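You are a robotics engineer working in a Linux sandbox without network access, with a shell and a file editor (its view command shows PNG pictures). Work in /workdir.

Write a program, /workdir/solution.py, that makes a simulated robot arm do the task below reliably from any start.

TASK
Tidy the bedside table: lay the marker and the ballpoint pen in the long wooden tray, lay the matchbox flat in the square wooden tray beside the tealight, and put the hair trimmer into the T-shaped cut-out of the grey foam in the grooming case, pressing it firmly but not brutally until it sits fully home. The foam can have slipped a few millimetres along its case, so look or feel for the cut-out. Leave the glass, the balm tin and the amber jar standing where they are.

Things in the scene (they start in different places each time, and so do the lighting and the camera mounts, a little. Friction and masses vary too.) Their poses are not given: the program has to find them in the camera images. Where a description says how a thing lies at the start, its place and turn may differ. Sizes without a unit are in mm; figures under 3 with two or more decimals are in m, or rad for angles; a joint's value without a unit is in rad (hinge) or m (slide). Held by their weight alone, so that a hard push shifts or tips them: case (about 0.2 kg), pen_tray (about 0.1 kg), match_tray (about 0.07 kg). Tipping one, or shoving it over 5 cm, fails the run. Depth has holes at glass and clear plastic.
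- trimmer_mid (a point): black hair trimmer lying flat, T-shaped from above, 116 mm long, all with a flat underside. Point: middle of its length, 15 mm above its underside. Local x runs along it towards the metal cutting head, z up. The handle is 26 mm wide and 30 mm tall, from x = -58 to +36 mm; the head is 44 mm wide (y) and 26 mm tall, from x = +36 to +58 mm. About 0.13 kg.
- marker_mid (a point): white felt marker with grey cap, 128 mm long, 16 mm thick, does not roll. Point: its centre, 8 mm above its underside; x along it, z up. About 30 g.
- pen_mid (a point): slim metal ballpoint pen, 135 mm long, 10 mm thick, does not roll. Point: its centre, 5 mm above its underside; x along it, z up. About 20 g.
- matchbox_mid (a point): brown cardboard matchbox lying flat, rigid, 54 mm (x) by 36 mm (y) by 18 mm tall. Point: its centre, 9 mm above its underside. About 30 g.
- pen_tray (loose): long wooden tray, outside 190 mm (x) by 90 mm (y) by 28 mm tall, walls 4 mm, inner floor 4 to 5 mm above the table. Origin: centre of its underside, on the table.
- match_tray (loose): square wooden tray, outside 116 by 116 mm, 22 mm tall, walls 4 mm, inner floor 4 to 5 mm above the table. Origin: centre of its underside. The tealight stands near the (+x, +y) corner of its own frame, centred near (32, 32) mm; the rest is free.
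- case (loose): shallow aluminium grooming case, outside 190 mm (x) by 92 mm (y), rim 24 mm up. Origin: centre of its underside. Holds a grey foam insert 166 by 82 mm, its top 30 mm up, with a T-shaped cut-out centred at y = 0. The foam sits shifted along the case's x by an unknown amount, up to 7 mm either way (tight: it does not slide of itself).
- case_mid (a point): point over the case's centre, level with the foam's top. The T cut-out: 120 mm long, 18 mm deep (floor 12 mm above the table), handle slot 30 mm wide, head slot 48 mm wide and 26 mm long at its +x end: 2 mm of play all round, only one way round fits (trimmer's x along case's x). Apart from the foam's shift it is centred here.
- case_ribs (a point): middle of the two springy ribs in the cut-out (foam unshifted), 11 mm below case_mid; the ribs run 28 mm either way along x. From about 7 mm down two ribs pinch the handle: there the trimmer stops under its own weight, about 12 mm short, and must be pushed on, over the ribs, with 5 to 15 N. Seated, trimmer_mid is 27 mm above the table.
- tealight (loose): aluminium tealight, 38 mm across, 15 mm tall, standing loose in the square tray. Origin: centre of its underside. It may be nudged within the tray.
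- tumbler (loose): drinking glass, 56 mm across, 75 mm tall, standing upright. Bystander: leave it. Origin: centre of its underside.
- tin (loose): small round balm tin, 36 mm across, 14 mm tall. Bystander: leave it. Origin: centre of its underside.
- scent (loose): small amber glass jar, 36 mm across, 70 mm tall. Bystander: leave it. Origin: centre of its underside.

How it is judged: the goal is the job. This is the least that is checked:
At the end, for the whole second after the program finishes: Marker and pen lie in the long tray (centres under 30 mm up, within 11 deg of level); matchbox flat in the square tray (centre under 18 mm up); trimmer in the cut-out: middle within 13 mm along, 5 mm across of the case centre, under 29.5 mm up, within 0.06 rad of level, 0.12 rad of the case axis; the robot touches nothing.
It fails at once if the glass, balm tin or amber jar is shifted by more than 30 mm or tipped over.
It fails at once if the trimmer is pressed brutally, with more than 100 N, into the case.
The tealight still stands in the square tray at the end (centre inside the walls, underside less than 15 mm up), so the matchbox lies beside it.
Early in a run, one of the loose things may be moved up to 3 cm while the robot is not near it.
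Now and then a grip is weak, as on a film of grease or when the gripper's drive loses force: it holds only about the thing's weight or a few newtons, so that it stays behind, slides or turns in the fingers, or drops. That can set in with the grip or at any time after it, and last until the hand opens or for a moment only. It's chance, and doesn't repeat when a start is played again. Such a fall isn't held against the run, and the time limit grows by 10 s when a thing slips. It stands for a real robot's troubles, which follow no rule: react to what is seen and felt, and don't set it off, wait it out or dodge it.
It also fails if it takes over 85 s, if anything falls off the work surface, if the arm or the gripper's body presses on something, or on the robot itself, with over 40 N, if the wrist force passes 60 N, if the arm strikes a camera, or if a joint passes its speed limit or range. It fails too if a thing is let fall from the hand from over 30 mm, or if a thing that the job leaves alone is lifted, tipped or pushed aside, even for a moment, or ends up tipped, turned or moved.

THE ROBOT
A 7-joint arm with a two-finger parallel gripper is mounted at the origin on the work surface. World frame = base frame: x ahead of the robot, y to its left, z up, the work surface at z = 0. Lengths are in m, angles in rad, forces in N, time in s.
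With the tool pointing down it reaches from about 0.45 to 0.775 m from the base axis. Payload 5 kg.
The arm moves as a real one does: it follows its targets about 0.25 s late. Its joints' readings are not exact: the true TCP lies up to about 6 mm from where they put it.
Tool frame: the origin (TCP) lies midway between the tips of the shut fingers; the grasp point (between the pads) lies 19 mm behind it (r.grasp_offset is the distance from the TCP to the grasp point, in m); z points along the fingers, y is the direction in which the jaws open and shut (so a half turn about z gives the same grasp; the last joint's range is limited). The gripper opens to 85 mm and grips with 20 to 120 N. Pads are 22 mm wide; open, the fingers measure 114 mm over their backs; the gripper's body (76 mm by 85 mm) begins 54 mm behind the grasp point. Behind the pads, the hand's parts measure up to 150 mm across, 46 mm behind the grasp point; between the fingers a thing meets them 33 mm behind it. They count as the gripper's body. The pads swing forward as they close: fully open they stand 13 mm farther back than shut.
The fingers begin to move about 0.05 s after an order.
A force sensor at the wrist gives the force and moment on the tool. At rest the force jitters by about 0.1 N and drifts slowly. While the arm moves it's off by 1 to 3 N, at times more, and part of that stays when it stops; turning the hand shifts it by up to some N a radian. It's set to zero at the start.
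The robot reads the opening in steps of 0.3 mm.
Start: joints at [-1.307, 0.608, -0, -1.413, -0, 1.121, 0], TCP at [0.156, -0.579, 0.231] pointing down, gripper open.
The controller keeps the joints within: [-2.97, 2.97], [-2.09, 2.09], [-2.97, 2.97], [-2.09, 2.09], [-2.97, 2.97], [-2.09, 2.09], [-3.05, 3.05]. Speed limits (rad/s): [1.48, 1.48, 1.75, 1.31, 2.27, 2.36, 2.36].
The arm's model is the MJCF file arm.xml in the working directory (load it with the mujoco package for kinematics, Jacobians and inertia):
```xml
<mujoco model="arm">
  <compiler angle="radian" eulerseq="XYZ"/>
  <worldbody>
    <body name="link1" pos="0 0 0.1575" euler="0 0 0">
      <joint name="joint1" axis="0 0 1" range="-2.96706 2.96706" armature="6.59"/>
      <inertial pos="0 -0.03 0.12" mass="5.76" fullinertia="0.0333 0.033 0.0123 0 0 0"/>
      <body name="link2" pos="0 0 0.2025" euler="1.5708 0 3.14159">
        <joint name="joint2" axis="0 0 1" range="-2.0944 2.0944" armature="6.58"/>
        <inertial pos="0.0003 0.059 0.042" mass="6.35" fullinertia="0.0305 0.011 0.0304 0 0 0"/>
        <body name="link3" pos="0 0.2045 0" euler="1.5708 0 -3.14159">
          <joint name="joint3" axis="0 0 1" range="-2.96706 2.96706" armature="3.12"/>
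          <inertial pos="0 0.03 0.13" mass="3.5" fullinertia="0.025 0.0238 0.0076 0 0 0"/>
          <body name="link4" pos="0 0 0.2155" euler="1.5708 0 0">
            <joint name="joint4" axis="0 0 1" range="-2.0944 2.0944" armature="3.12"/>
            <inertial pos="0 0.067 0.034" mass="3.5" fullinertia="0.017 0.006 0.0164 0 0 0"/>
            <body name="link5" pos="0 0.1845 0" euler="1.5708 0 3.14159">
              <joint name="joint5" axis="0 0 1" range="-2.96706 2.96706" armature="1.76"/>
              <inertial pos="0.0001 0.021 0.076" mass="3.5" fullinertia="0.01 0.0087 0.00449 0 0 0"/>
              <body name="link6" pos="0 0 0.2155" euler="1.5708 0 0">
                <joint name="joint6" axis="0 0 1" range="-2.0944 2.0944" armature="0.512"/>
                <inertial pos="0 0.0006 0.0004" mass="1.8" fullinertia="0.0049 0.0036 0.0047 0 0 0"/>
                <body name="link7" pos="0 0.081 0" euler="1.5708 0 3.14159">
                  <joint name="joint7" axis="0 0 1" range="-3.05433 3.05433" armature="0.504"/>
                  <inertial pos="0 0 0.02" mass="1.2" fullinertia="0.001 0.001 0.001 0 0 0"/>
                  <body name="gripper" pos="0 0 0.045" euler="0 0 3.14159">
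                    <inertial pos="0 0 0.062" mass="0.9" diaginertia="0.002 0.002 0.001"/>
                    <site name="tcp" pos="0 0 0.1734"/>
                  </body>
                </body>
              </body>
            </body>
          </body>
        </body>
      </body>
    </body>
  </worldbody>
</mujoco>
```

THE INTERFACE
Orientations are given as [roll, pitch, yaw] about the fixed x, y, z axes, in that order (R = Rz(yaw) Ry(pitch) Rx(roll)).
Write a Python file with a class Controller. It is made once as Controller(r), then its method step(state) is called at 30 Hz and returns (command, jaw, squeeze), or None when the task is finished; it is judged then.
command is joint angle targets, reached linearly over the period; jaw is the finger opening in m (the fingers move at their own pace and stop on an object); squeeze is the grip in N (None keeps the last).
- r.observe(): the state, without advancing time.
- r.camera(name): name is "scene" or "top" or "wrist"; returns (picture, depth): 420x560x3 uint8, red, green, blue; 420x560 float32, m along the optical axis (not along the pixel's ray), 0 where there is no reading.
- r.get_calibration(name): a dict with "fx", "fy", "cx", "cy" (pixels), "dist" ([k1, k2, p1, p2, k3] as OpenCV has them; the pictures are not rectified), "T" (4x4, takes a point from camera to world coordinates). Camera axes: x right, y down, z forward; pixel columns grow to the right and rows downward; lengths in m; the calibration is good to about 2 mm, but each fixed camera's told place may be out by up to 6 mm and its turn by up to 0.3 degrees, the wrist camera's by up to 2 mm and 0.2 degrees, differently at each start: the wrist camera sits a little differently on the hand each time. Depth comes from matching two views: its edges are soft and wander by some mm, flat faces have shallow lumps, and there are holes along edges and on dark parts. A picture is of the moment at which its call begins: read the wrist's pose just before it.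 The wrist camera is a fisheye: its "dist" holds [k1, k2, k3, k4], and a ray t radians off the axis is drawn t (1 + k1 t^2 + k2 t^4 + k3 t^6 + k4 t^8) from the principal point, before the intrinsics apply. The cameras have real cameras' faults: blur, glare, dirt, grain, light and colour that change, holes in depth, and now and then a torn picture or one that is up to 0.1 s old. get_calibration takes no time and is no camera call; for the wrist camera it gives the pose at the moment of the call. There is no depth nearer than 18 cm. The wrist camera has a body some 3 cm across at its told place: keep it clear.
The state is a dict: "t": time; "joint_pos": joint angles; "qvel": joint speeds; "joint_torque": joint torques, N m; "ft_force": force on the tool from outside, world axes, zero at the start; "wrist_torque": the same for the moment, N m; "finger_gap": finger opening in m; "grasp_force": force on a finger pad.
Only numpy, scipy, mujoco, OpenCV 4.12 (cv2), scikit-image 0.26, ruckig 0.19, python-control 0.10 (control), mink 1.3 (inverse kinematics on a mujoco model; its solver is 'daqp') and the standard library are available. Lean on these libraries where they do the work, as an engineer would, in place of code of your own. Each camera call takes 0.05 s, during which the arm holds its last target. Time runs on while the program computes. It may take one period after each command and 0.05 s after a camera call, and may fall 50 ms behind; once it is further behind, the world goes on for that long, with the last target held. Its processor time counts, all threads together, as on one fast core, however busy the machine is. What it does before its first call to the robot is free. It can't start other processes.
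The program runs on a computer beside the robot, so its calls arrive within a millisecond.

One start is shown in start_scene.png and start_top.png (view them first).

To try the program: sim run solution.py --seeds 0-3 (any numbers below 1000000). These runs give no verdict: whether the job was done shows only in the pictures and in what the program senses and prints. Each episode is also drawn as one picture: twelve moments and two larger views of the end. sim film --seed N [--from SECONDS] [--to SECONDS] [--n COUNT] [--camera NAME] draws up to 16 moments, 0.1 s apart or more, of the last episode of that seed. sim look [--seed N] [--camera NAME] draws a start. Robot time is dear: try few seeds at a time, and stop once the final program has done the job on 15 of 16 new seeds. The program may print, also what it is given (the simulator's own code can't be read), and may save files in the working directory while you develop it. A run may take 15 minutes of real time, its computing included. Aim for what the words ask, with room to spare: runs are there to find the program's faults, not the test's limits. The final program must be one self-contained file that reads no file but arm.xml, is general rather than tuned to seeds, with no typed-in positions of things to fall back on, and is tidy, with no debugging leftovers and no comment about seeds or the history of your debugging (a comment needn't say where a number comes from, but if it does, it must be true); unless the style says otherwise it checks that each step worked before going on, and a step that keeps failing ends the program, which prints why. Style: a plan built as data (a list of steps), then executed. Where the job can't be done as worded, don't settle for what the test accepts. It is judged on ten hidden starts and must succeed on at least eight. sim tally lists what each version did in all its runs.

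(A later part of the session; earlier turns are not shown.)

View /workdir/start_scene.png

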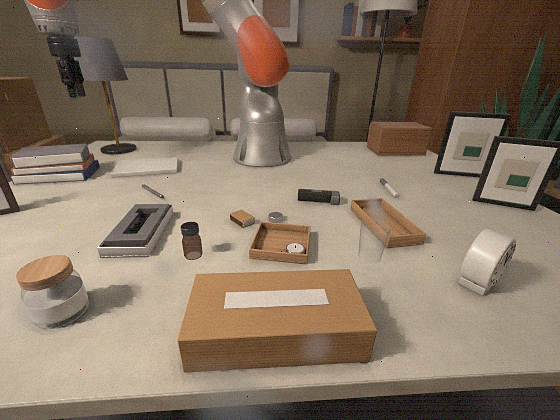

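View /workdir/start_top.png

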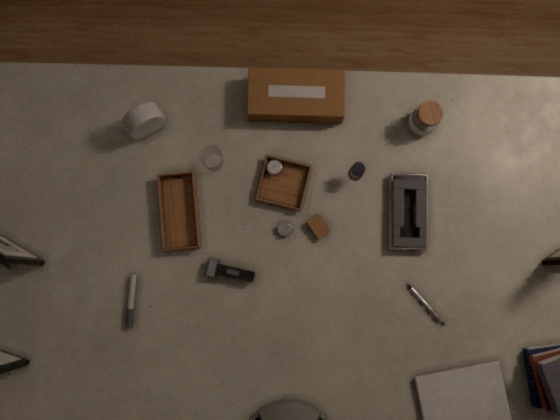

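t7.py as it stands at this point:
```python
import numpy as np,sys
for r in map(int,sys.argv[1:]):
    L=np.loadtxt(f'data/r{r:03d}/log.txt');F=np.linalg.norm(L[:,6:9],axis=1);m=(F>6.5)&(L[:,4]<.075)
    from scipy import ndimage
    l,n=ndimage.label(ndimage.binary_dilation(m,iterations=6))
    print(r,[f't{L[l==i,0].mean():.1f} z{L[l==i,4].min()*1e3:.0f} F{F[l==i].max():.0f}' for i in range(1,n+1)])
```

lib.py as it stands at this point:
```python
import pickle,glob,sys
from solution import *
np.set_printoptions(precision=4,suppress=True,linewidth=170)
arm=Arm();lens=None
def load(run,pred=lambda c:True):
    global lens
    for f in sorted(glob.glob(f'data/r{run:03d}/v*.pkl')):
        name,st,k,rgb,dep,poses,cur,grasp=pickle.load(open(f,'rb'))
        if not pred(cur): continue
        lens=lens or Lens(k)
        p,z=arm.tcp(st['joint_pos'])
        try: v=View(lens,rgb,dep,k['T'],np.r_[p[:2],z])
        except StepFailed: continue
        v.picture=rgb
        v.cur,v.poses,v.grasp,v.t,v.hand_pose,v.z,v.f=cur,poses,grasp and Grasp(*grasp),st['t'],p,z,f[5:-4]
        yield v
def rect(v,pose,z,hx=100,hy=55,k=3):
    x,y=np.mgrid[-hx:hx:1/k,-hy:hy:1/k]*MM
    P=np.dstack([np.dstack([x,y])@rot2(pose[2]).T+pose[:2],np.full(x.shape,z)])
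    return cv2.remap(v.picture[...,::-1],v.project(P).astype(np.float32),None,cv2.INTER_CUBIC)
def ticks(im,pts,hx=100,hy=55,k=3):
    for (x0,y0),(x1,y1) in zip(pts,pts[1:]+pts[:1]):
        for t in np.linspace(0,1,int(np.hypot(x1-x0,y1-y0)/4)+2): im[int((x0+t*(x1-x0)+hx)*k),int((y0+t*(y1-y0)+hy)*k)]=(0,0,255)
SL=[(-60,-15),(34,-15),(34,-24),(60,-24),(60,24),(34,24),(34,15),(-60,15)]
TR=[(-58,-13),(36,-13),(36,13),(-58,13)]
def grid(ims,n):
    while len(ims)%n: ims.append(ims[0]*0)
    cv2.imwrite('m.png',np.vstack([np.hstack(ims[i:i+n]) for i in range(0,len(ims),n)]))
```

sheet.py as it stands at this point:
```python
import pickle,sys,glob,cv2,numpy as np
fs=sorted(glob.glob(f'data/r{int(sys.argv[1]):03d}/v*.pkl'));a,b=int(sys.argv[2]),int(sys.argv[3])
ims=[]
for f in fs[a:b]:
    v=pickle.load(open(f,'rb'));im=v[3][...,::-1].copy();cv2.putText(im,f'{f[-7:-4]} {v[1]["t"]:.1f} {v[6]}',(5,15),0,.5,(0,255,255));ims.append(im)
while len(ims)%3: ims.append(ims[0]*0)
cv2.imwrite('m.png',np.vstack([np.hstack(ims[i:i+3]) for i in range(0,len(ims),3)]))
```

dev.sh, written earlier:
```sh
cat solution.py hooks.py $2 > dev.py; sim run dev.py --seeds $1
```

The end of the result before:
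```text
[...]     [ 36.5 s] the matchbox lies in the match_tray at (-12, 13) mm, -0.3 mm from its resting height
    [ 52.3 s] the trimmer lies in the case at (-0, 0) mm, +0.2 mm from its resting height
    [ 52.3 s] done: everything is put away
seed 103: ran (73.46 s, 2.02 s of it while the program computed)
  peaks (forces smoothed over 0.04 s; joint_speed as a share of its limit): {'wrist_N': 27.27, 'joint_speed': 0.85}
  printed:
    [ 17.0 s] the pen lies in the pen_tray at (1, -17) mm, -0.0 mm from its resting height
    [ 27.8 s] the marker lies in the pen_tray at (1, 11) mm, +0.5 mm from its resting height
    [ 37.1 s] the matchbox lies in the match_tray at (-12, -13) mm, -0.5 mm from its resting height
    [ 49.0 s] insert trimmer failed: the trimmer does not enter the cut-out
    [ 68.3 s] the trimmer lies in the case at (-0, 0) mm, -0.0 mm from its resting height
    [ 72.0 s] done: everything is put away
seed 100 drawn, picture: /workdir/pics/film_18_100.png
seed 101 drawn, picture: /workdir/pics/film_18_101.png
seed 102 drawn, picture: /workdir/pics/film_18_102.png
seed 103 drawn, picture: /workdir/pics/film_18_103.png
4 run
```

```bash
cd /workdir; sim film --seed 103 --from 42 --to 50 --n 16 --camera wrist; grep -c '' solution.py; grep -n '^class \|^def ' solution.py
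```

View /workdir/pics/film_18_103.png

```text
picture: /workdir/pics/part_0_103.png
1030
25:class StepFailed(Exception):
31:def wrap(angle, period=2 * np.pi):
35:def rot2(angle):
40:def to_local(pose, xy):
44:def compose(pose, local):
48:def relative(pose, other):
53:def inverse(pose):
57:def polar(azimuth, radius, turn=0.0):
61:def to_polar(pose):
68:class Shape:
140:def window(centre, half):
147:def grid_index(xy):
153:def draw(poses, skip=()):
166:class Lens:
182:class View:
237:class HeightMap:
339:def find_glass(views):
367:def lean(pose):
371:class Arm:
502:def tip_retreat(gap):
507:def clearance(obstacles, hand, z, gap):
547:def build_plan(order):
555:class Controller:
```

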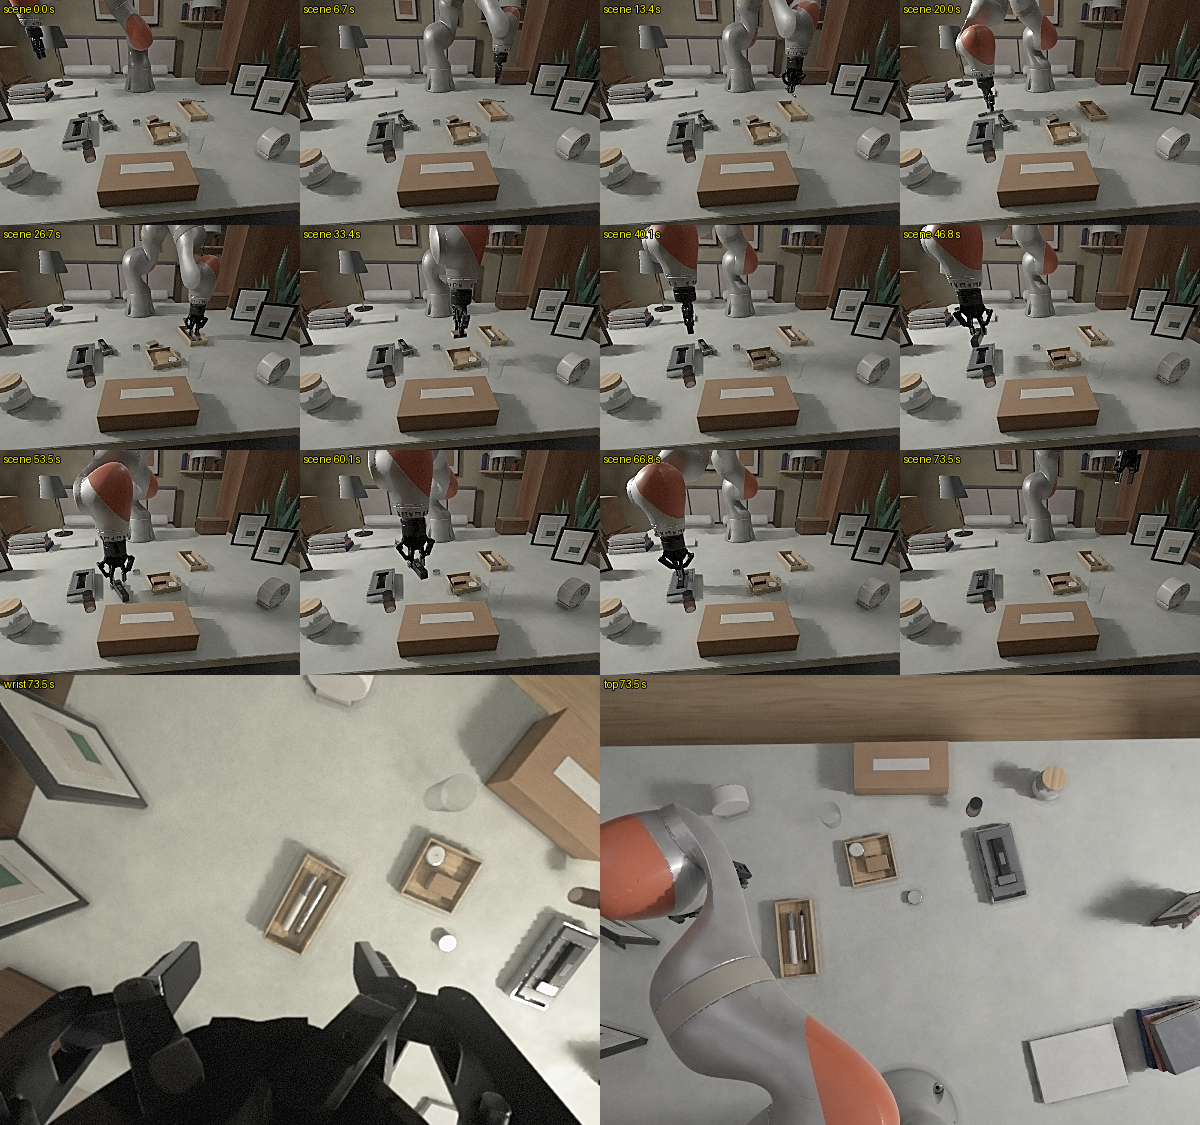

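View /workdir/pics/part_0_103.png

```bash
cd /workdir; bash dev.sh 103
```

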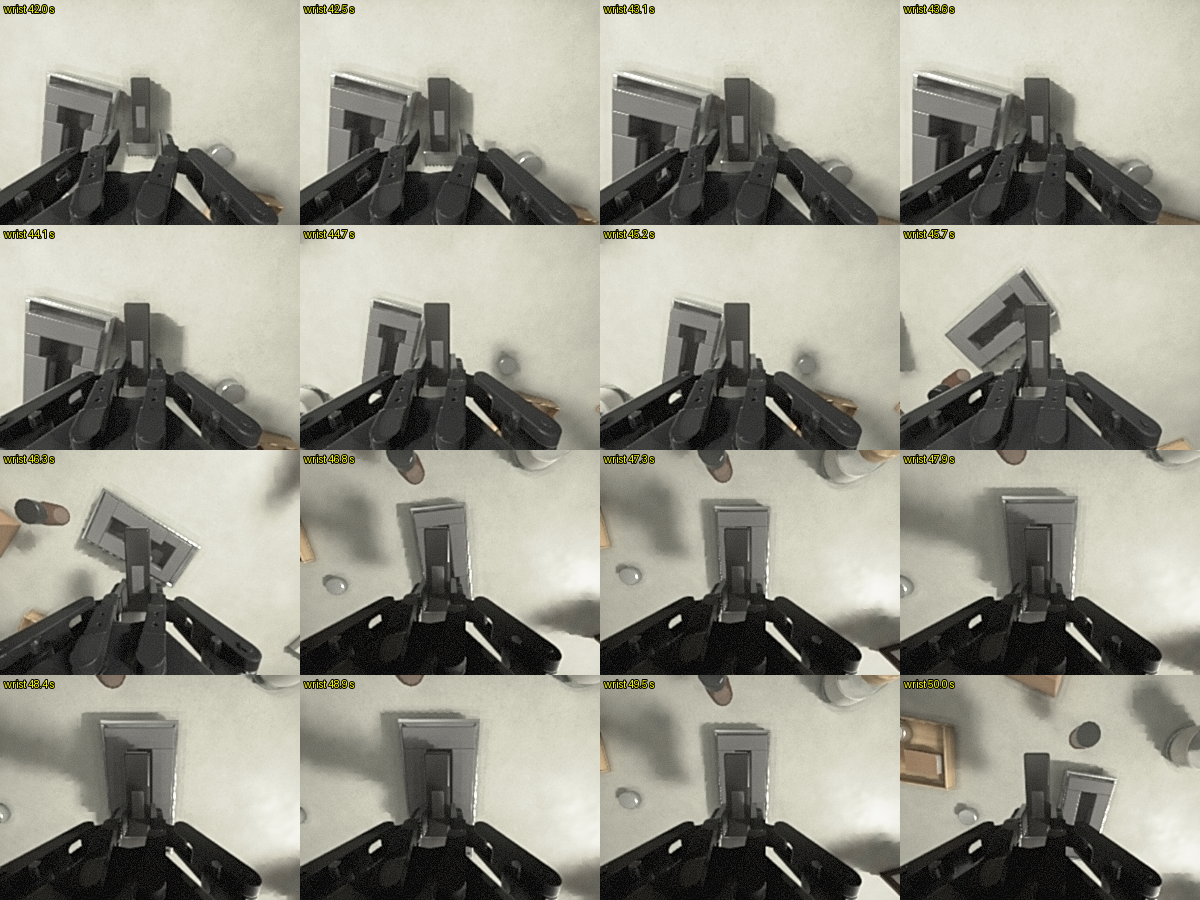

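```text
seed 103: ran (73.47 s, 1.93 s of it while the program computed)
  peaks (forces smoothed over 0.04 s; joint_speed as a share of its limit): {'wrist_N': 59.99, 'joint_speed': 0.85}
  printed:
    data/r010
    [  3.7 s] > pick pen
    [ 12.1 s] > lay pen
    [ 16.6 s] > confirm pen
    [ 17.1 s] the pen lies in the pen_tray at (2, -16) mm, +0.1 mm from its resting height
    [ 17.1 s] > pick marker
    [ 22.4 s] > lay marker
    [ 27.3 s] > confirm marker
    [ 27.9 s] the marker lies in the pen_tray at (1, 11) mm, +0.6 mm from its resting height
    [ 27.9 s] > pick matchbox
    [ 32.7 s] > lay matchbox
    [ 36.8 s] > confirm matchbox
    [ 37.2 s] the matchbox lies in the match_tray at (-12, -17) mm, -0.5 mm from its resting height
    [ 37.2 s] > sight_slot trimmer
    [ 38.9 s] > pick trimmer
    [ 45.0 s] > insert trimmer
    [ 49.0 s] insert trimmer failed: the trimmer does not enter the cut-out
    [ 53.9 s] > reassess trimmer
    [ 54.4 s] > sight_slot trimmer
    [ 55.4 s] > pick trimmer
    [ 60.4 s] > insert trimmer
    [ 63.9 s] > press trimmer
    [ 67.7 s] > confirm trimmer
    [ 68.4 s] the trimmer lies in the case at (0, -0) mm, +0.0 mm from its resting height
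    [ 72.0 s] done: everything is put away
seed 103 drawn, picture: /workdir/pics/film_19_103.png
1 run
```

```bash
cd /workdir; python t7.py 10; cat > t9.py <<'E'
from lib import *
L=np.loadtxt('data/r010/log.txt');i=np.argmax(np.linalg.norm(L[:,6:9],axis=1))
for a in (L[i-10:i+8],L[(L[:,0]>48.5)&(L[:,0]<49.2)]): print(np.c_[a[:,0],a[:,4:6]*1e3,a[:,6:9],a[:,9]*1e3,a[:,10]].round(2))
ims=[]
for v in load(10,lambda c:'trimmer' in c):
    if 'sight' in v.cur:
        p,m=HeightMap([v]).find('case',v.poses,v.poses['case']);q,c=v.align(p,.03,SLOT_EDGES)
        print(v.f,'slot',q,relative(p,q)*1e3,round(c,2),v.floor,np.array([v.edge_shift(q,.03,[e],.003) for e in SLOT_EDGES])[:,0]*1e3)
        im=rect(v,q,.03);ticks(im,SL);ims.append(im)
    if v.grasp:
        p=compose(v.hand_pose,inverse(v.grasp.offset));z=v.z-v.floor-v.grasp.tips+.03
        q,c=v.align(p,z,TRIMMER_EDGES);print(v.f,v.cur[:4],v.floor,v.grasp,relative(p,q)*1e3,round(c,2),np.array([v.edge_shift(q,z,[TRIMMER_TAIL],.002),v.edge_shift(q,z,[TRIMMER_NECK],.005)]).ravel()*[1e3,1,1e3,1])
        im=rect(v,q,z);ticks(im,TR);ims.append(im)
grid(ims[::3],4)
E
python t9.py
```

View /workdir/m.png

```text
10 ['t9.9 z2 F24', 't10.7 z5 F10', 't15.2 z14 F74', 't21.0 z7 F10', 't31.5 z8 F10', 't43.7 z16 F9', 't49.1 z45 F8', 't51.0 z52 F7', 't59.8 z32 F7', 't67.1 z46 F31']
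[[ 14.89  20.22  18.37  -0.23   0.65  -0.71   8.02  27.25]
 [ 14.92  19.54  17.71   0.09   0.88  -0.4    8.02  27.25]
 [ 14.96  18.88  17.04   0.41   0.53  -0.57   8.02  27.25]
 [ 14.99  18.21  16.37   0.48   0.47  -0.23   8.02  27.25]
 [ 15.02  17.55  15.71   0.3    0.39  -0.79   8.02  27.25]
 [ 15.06  16.88  15.04   0.25   0.6   -0.52   8.02  27.25]
 [ 15.09  16.21  14.37  -0.39   0.85  -0.36   8.02  27.25]
 [ 15.12  15.55  13.71  -0.73   0.79  -0.23   8.02  27.3 ]
 [ 15.16  14.91  14.91  -3.82  -1.05  22.42   8.02  29.73]
 [ 15.19  14.54  14.91  -9.65  -4.14  50.62   8.02  33.3 ]
 [ 15.22  14.3   14.91 -13.78  -6.44  72.2    8.02  35.98]
 [ 15.26  14.51  14.94 -11.67  -5.54  52.1    8.02  33.97]
 [ 15.29  15.07  15.    -2.12   0.22   7.     8.02  28.54]
 [ 15.32  15.47  15.12  -0.33   0.81   0.5    8.02  27.31]
 [ 15.36  15.66  15.27  -0.37   0.78  -0.03   8.02  27.29]
 [ 15.39  15.74  15.44  -0.42   0.74  -0.07   8.02  27.28]
 [ 15.42  15.8   15.6   -0.53   0.63  -0.17   8.02  27.28]
 [ 15.46  15.86  15.74  -0.54   0.85  -0.27   8.02  27.27]]
[[48.52 50.82 49.68 -0.36  0.87 -1.98 24.72 49.15]
 [48.56 50.39 49.25 -0.13  0.82 -2.18 24.72 49.15]
 [48.59 49.95 48.82 -0.41  0.8  -2.44 24.72 49.15]
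 [48.62 49.51 48.38 -0.15  0.91 -2.34 24.72 49.15]
 [48.66 49.08 47.95 -0.47  0.95 -2.1  24.72 49.15]
 [48.69 48.65 47.52 -0.69  1.02 -1.66 24.72 49.15]
 [48.72 48.21 47.08 -0.58  0.75 -1.86 24.72 49.15]
 [48.76 47.78 46.65 -0.15  1.   -1.69 24.72 49.15]
 [48.79 47.35 46.22  0.34  0.69 -1.45 24.72 49.15]
 [48.82 46.91 45.79 -0.21  1.16 -1.76 24.72 49.15]
 [48.86 46.48 45.35 -0.28  1.2  -2.15 24.72 49.15]
 [48.89 46.04 44.92  0.39  1.01 -0.62 24.72 49.3 ]
 [48.92 45.67 45.67  0.26  0.99  2.26 24.72 49.65]
 [48.96 45.32 45.67 -0.12  1.45  5.19 24.72 49.95]
 [48.99 45.   45.78  0.01  1.63  6.88 24.72 50.25]
 [49.02 45.   46.56 -0.12  1.68  5.66 24.72 50.28]
 [49.06 45.49 48.67 -0.9   1.3   1.69 24.72 49.77]
 [49.09 46.22 52.76  0.28  0.93 -3.17 24.72 49.24]
 [49.12 47.6  58.99  0.43  1.11 -5.77 24.72 49.22]
 [49.16 50.35 66.88  1.24  1.31 -7.63 24.72 49.21]
 [49.19 54.99 75.77  0.44  1.48 -7.73 24.72 49.21]]
r010/v12 slot [ 0.6276 -0.2501  3.3513] [-2.2  0.2  0. ] 0.7 0.004260888221651556 [0.  0.2 0.  0.  0.  0. ]
r010/v13 slot [ 0.6274 -0.25    3.3493] [-2.2  0.   0. ] 0.69 0.004270267198642697 [-0.2  0.   0.   0.   0.2  0.2]
r010/v14 slot [ 0.6276 -0.2501  3.3498] [-2.4  0.2  0. ] 0.7 0.0042822198375183805 [0.  0.2 0.  0.  0.  0. ]
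r010/v16 pick 0.003553754572438701 Grasp(offset=array([ 0.008 , -0.    , -3.1416]), z=np.float64(0.011999999329447744), tips=np.float64(0.011999999329447744), width=0.026000000000000002, opening=0.046, room=np.float64(0.009444514862250342)) [-1.8  0.4  0. ] 0.54 [ 0.4     0.918  -0.4     0.5421]
r010/v17 pick 0.0035591797712420867 Grasp(offset=array([ 0.008 , -0.    , -3.1416]), z=np.float64(0.011999999329447744), tips=np.float64(0.011999999329447744), width=0.026000000000000002, opening=0.046, room=np.float64(0.009444514862250342)) [-1.8  0.4  0. ] 0.54 [ 0.4     0.9165 -0.4     0.5421]
r010/v18 pick 0.003540653466551159 Grasp(offset=array([ 0.008 , -0.    , -3.1416]), z=np.float64(0.011999999329447744), tips=np.float64(0.011999999329447744), width=0.026000000000000002, opening=0.046, room=np.float64(0.009444514862250342)) [-1.8  0.4  0. ] 0.54 [ 0.4     0.9241 -0.4     0.5399]
r010/v19 inse 0.004246243089097302 Grasp(offset=array([ 0.008 , -0.    , -3.1416]), z=np.float64(0.011999999329447744), tips=np.float64(0.011999999329447744), width=0.026000000000000002, opening=0.046, room=np.float64(0.009444514862250342)) [-1.8  0.6  0. ] 0.3 [-1.2     0.6977 -0.4     0.5154]
r010/v20 inse 0.0042307160309791635 Grasp(offset=array([ 0.008 , -0.    , -3.1416]), z=np.float64(0.011999999329447744), tips=np.float64(0.011999999329447744), width=0.026000000000000002, opening=0.046, room=np.float64(0.009444514862250342)) [-1.8  0.6  0. ] 0.3 [-1.2     0.697  -0.4     0.5159]
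r010/v21 inse 0.004216570292186957 Grasp(offset=array([ 0.008 , -0.    , -3.1416]), z=np.float64(0.011999999329447744), tips=np.float64(0.011999999329447744), width=0.026000000000000002, opening=0.046, room=np.float64(0.009444514862250342)) [-1.8  0.6  0. ] 0.31 [-1.2     0.6919 -0.4     0.5152]
r010/v22 inse 0.004478720513602562 Grasp(offset=array([ 0.008 , -0.    , -3.1416]), z=np.float64(0.011999999329447744), tips=np.float64(0.011999999329447744), width=0.026000000000000002, opening=0.046, room=np.float64(0.009444514862250342)) [-1.8  0.6  0. ] 0.51 [ 0.2     1.0258 -0.4     0.4676]
r010/v24 slot [ 0.6288 -0.2496  3.3476] [-2.6 -0.   0. ] 0.71 0.0042931523932404 [0.  0.  0.  0.  0.2 0.2]
r010/v25 slot [ 0.6287 -0.2498  3.3494] [-2.4  0.2  0. ] 0.72 0.004299792758772492 [0.  0.  0.  0.  0.2 0. ]
r010/v26 slot [ 0.6288 -0.2496  3.348 ] [-2.6 -0.   0. ] 0.71 0.004295718226305689 [0.2 0.2 0.  0.  0.2 0.2]
r010/v28 pick 0.004475307003191252 Grasp(offset=array([ 0.    ,  0.    , -3.1416]), z=np.float64(0.011999999329447744), tips=np.float64(0.011999999329447744), width=0.026000000000000002, opening=0.046, room=0.05) [-3.   0.6  0. ] 0.28 [ 0.2     0.6329 -0.4     0.5228]
r010/v29 pick 0.004485344545008723 Grasp(offset=array([ 0.    ,  0.    , -3.1416]), z=np.float64(0.011999999329447744), tips=np.float64(0.011999999329447744), width=0.026000000000000002, opening=0.046, room=0.05) [-3.   0.6  0. ] 0.28 [ 0.2     0.6318 -0.6     0.5232]
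r010/v30 pick 0.004505759251085445 Grasp(offset=array([ 0.    ,  0.    , -3.1416]), z=np.float64(0.011999999329447744), tips=np.float64(0.011999999329447744), width=0.026000000000000002, opening=0.046, room=0.05) [-3.   0.6  0. ] 0.28 [ 0.2     0.6346 -0.6     0.5263]
r010/v31 inse 0.004295350461361991 Grasp(offset=array([ 0.    ,  0.    , -3.1416]), z=np.float64(0.011999999329447744), tips=np.float64(0.011999999329447744), width=0.026000000000000002, opening=0.046, room=0.05) [-3.   0.4  0. ] 0.49 [ 0.2     0.733  -0.6     0.5663]
r010/v32 inse 0.004285505446935335 Grasp(offset=array([ 0.    ,  0.    , -3.1416]), z=np.float64(0.011999999329447744), tips=np.float64(0.011999999329447744), width=0.026000000000000002, opening=0.046, room=0.05) [-3.   0.4  0. ] 0.49 [ 0.2    0.736 -0.6    0.563]
r010/v33 inse 0.004296368389830059 Grasp(offset=array([ 0.    ,  0.    , -3.1416]), z=np.float64(0.011999999329447744), tips=np.float64(0.011999999329447744), width=0.026000000000000002, opening=0.046, room=0.05) [-3.   0.4  0. ] 0.49 [ 0.2     0.7319 -0.6     0.5629]
```

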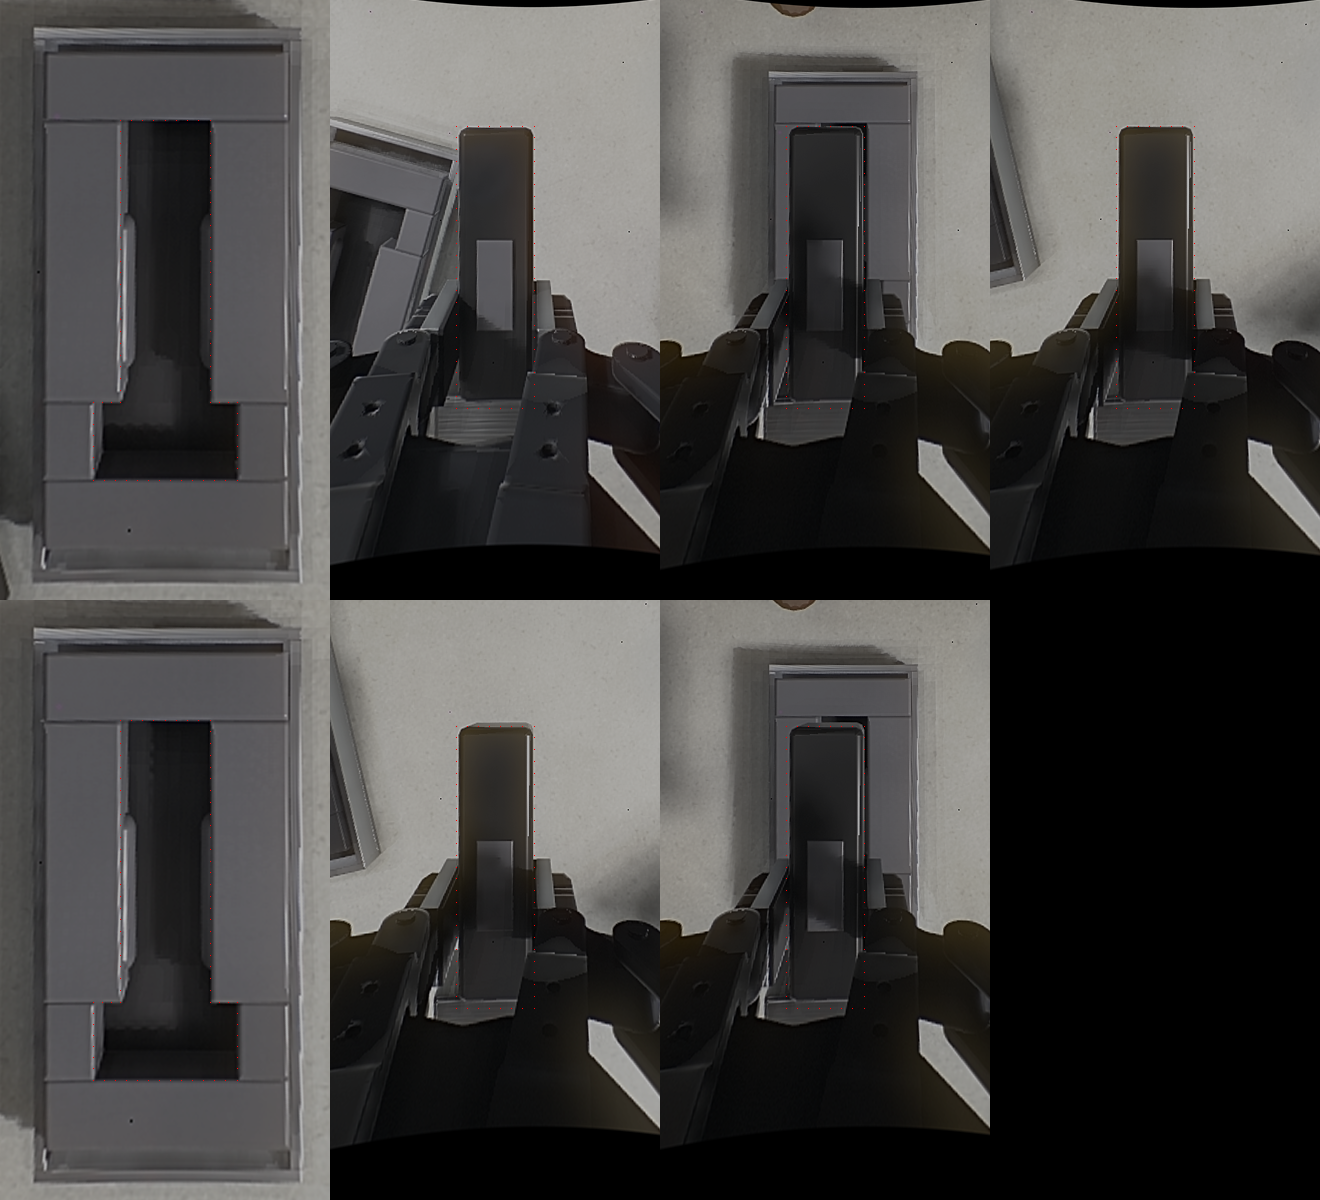

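```bash
cd /workdir; awk '($1>10.4&&$1<16.2){printf "%.2f z %.1f Fz %.1f gap %.2f gf %.1f\n",$1,$5*1000,$9,$10*1000,$11}' data/r010/log.txt | awk 'NR%5==0'; cat > t10.py <<'E'
from lib import *
for r in (0,3,4,5,6,7,8,9,10):
    a=None
    for v in load(r,lambda c:'trimmer' in c):
        if 'sight' in v.cur:
            p,m=HeightMap([v]).find('case',v.poses,v.poses['case']);q,c=v.align(p,.03,SLOT_EDGES);a=v
        if 'insert' in v.cur and v.grasp and a is not None and v.z>.1:
            A,B=[np.log(rect(w,q,.03,110,60,5).mean(2,dtype='f')+10) for w in (a,v)]
            A,B=[cv2.GaussianBlur(x,(0,0),2)-cv2.GaussianBlur(x,(0,0),8) for x in (A,B)]
            s=cv2.matchTemplate(B[25:185,25:-25],A[50:160,50:-50],cv2.TM_CCOEFF_NORMED);_,m,_,l=cv2.minMaxLoc(s)
            print(v.f,round(m,2),(l[1]-25)/5,(l[0]-25)/5,round(v.t-a.t,1));a=None
E
python t10.py; python sheet.py 10 3 6
```

View /workdir/m.png

```text
10.54 z 5.2 Fz -0.1 gap 14.77 gf 0.0
10.71 z 5.1 Fz 0.0 gap 9.95 gf 0.1
10.88 z 5.2 Fz 5.0 gap 8.99 gf 24.4
11.04 z 5.2 Fz 5.0 gap 8.99 gf 24.4
11.21 z 9.0 Fz -0.9 gap 8.99 gf 24.4
11.38 z 19.1 Fz 1.0 gap 8.99 gf 24.4
11.54 z 20.4 Fz -1.4 gap 8.99 gf 24.4
11.71 z 38.7 Fz -5.2 gap 8.99 gf 24.4
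11.88 z 84.4 Fz -0.4 gap 8.99 gf 24.4
12.04 z 112.5 Fz 1.5 gap 8.99 gf 24.4
12.21 z 115.0 Fz 0.0 gap 8.99 gf 24.4
12.38 z 115.0 Fz 1.2 gap 8.99 gf 24.4
12.54 z 115.1 Fz -0.1 gap 8.99 gf 24.4
12.71 z 115.0 Fz -1.9 gap 8.99 gf 24.4
12.88 z 115.0 Fz -0.2 gap 8.99 gf 24.4
13.04 z 115.0 Fz -0.4 gap 9.63 gf 4.4
13.26 z 115.0 Fz -0.0 gap 8.02 gf 27.2
13.43 z 110.9 Fz -0.4 gap 8.02 gf 27.2
13.59 z 105.3 Fz -0.9 gap 8.02 gf 27.2
13.76 z 103.6 Fz 1.9 gap 8.02 gf 27.3
13.93 z 79.4 Fz -2.1 gap 8.02 gf 27.2
14.09 z 46.4 Fz -2.2 gap 8.02 gf 27.2
14.26 z 28.8 Fz -1.7 gap 8.02 gf 27.2
14.43 z 28.1 Fz -0.1 gap 8.02 gf 27.2
14.59 z 26.2 Fz -0.4 gap 8.02 gf 27.2
14.76 z 22.9 Fz 0.0 gap 8.02 gf 27.2
14.93 z 19.5 Fz -0.4 gap 8.02 gf 27.2
15.09 z 16.2 Fz -0.4 gap 8.02 gf 27.2
15.26 z 14.5 Fz 52.1 gap 8.02 gf 34.0
15.43 z 15.8 Fz -0.2 gap 8.02 gf 27.3
15.59 z 16.1 Fz -0.3 gap 8.02 gf 27.3
15.76 z 16.0 Fz -0.2 gap 14.12 gf 0.0
15.93 z 15.9 Fz -0.2 gap 17.98 gf 0.0
16.09 z 23.7 Fz -4.7 gap 17.98 gf 0.0
r000/v14 0.87 0.6 -0.2 6.0
r003/v24 0.95 -0.4 0.0 7.4
r004/v16 0.96 -0.4 0.0 6.4
r005/v19 0.85 -0.4 0.0 7.1
r006/v19 0.97 0.4 0.0 7.3
r007/v19 0.95 0.0 -0.2 6.9
r008/v19 0.94 0.0 0.0 6.6
r009/v34 0.89 0.2 0.0 5.5
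r010/v19 0.9 -0.2 0.0 8.2
r010/v31 0.94 -0.2 -0.2 5.9
```

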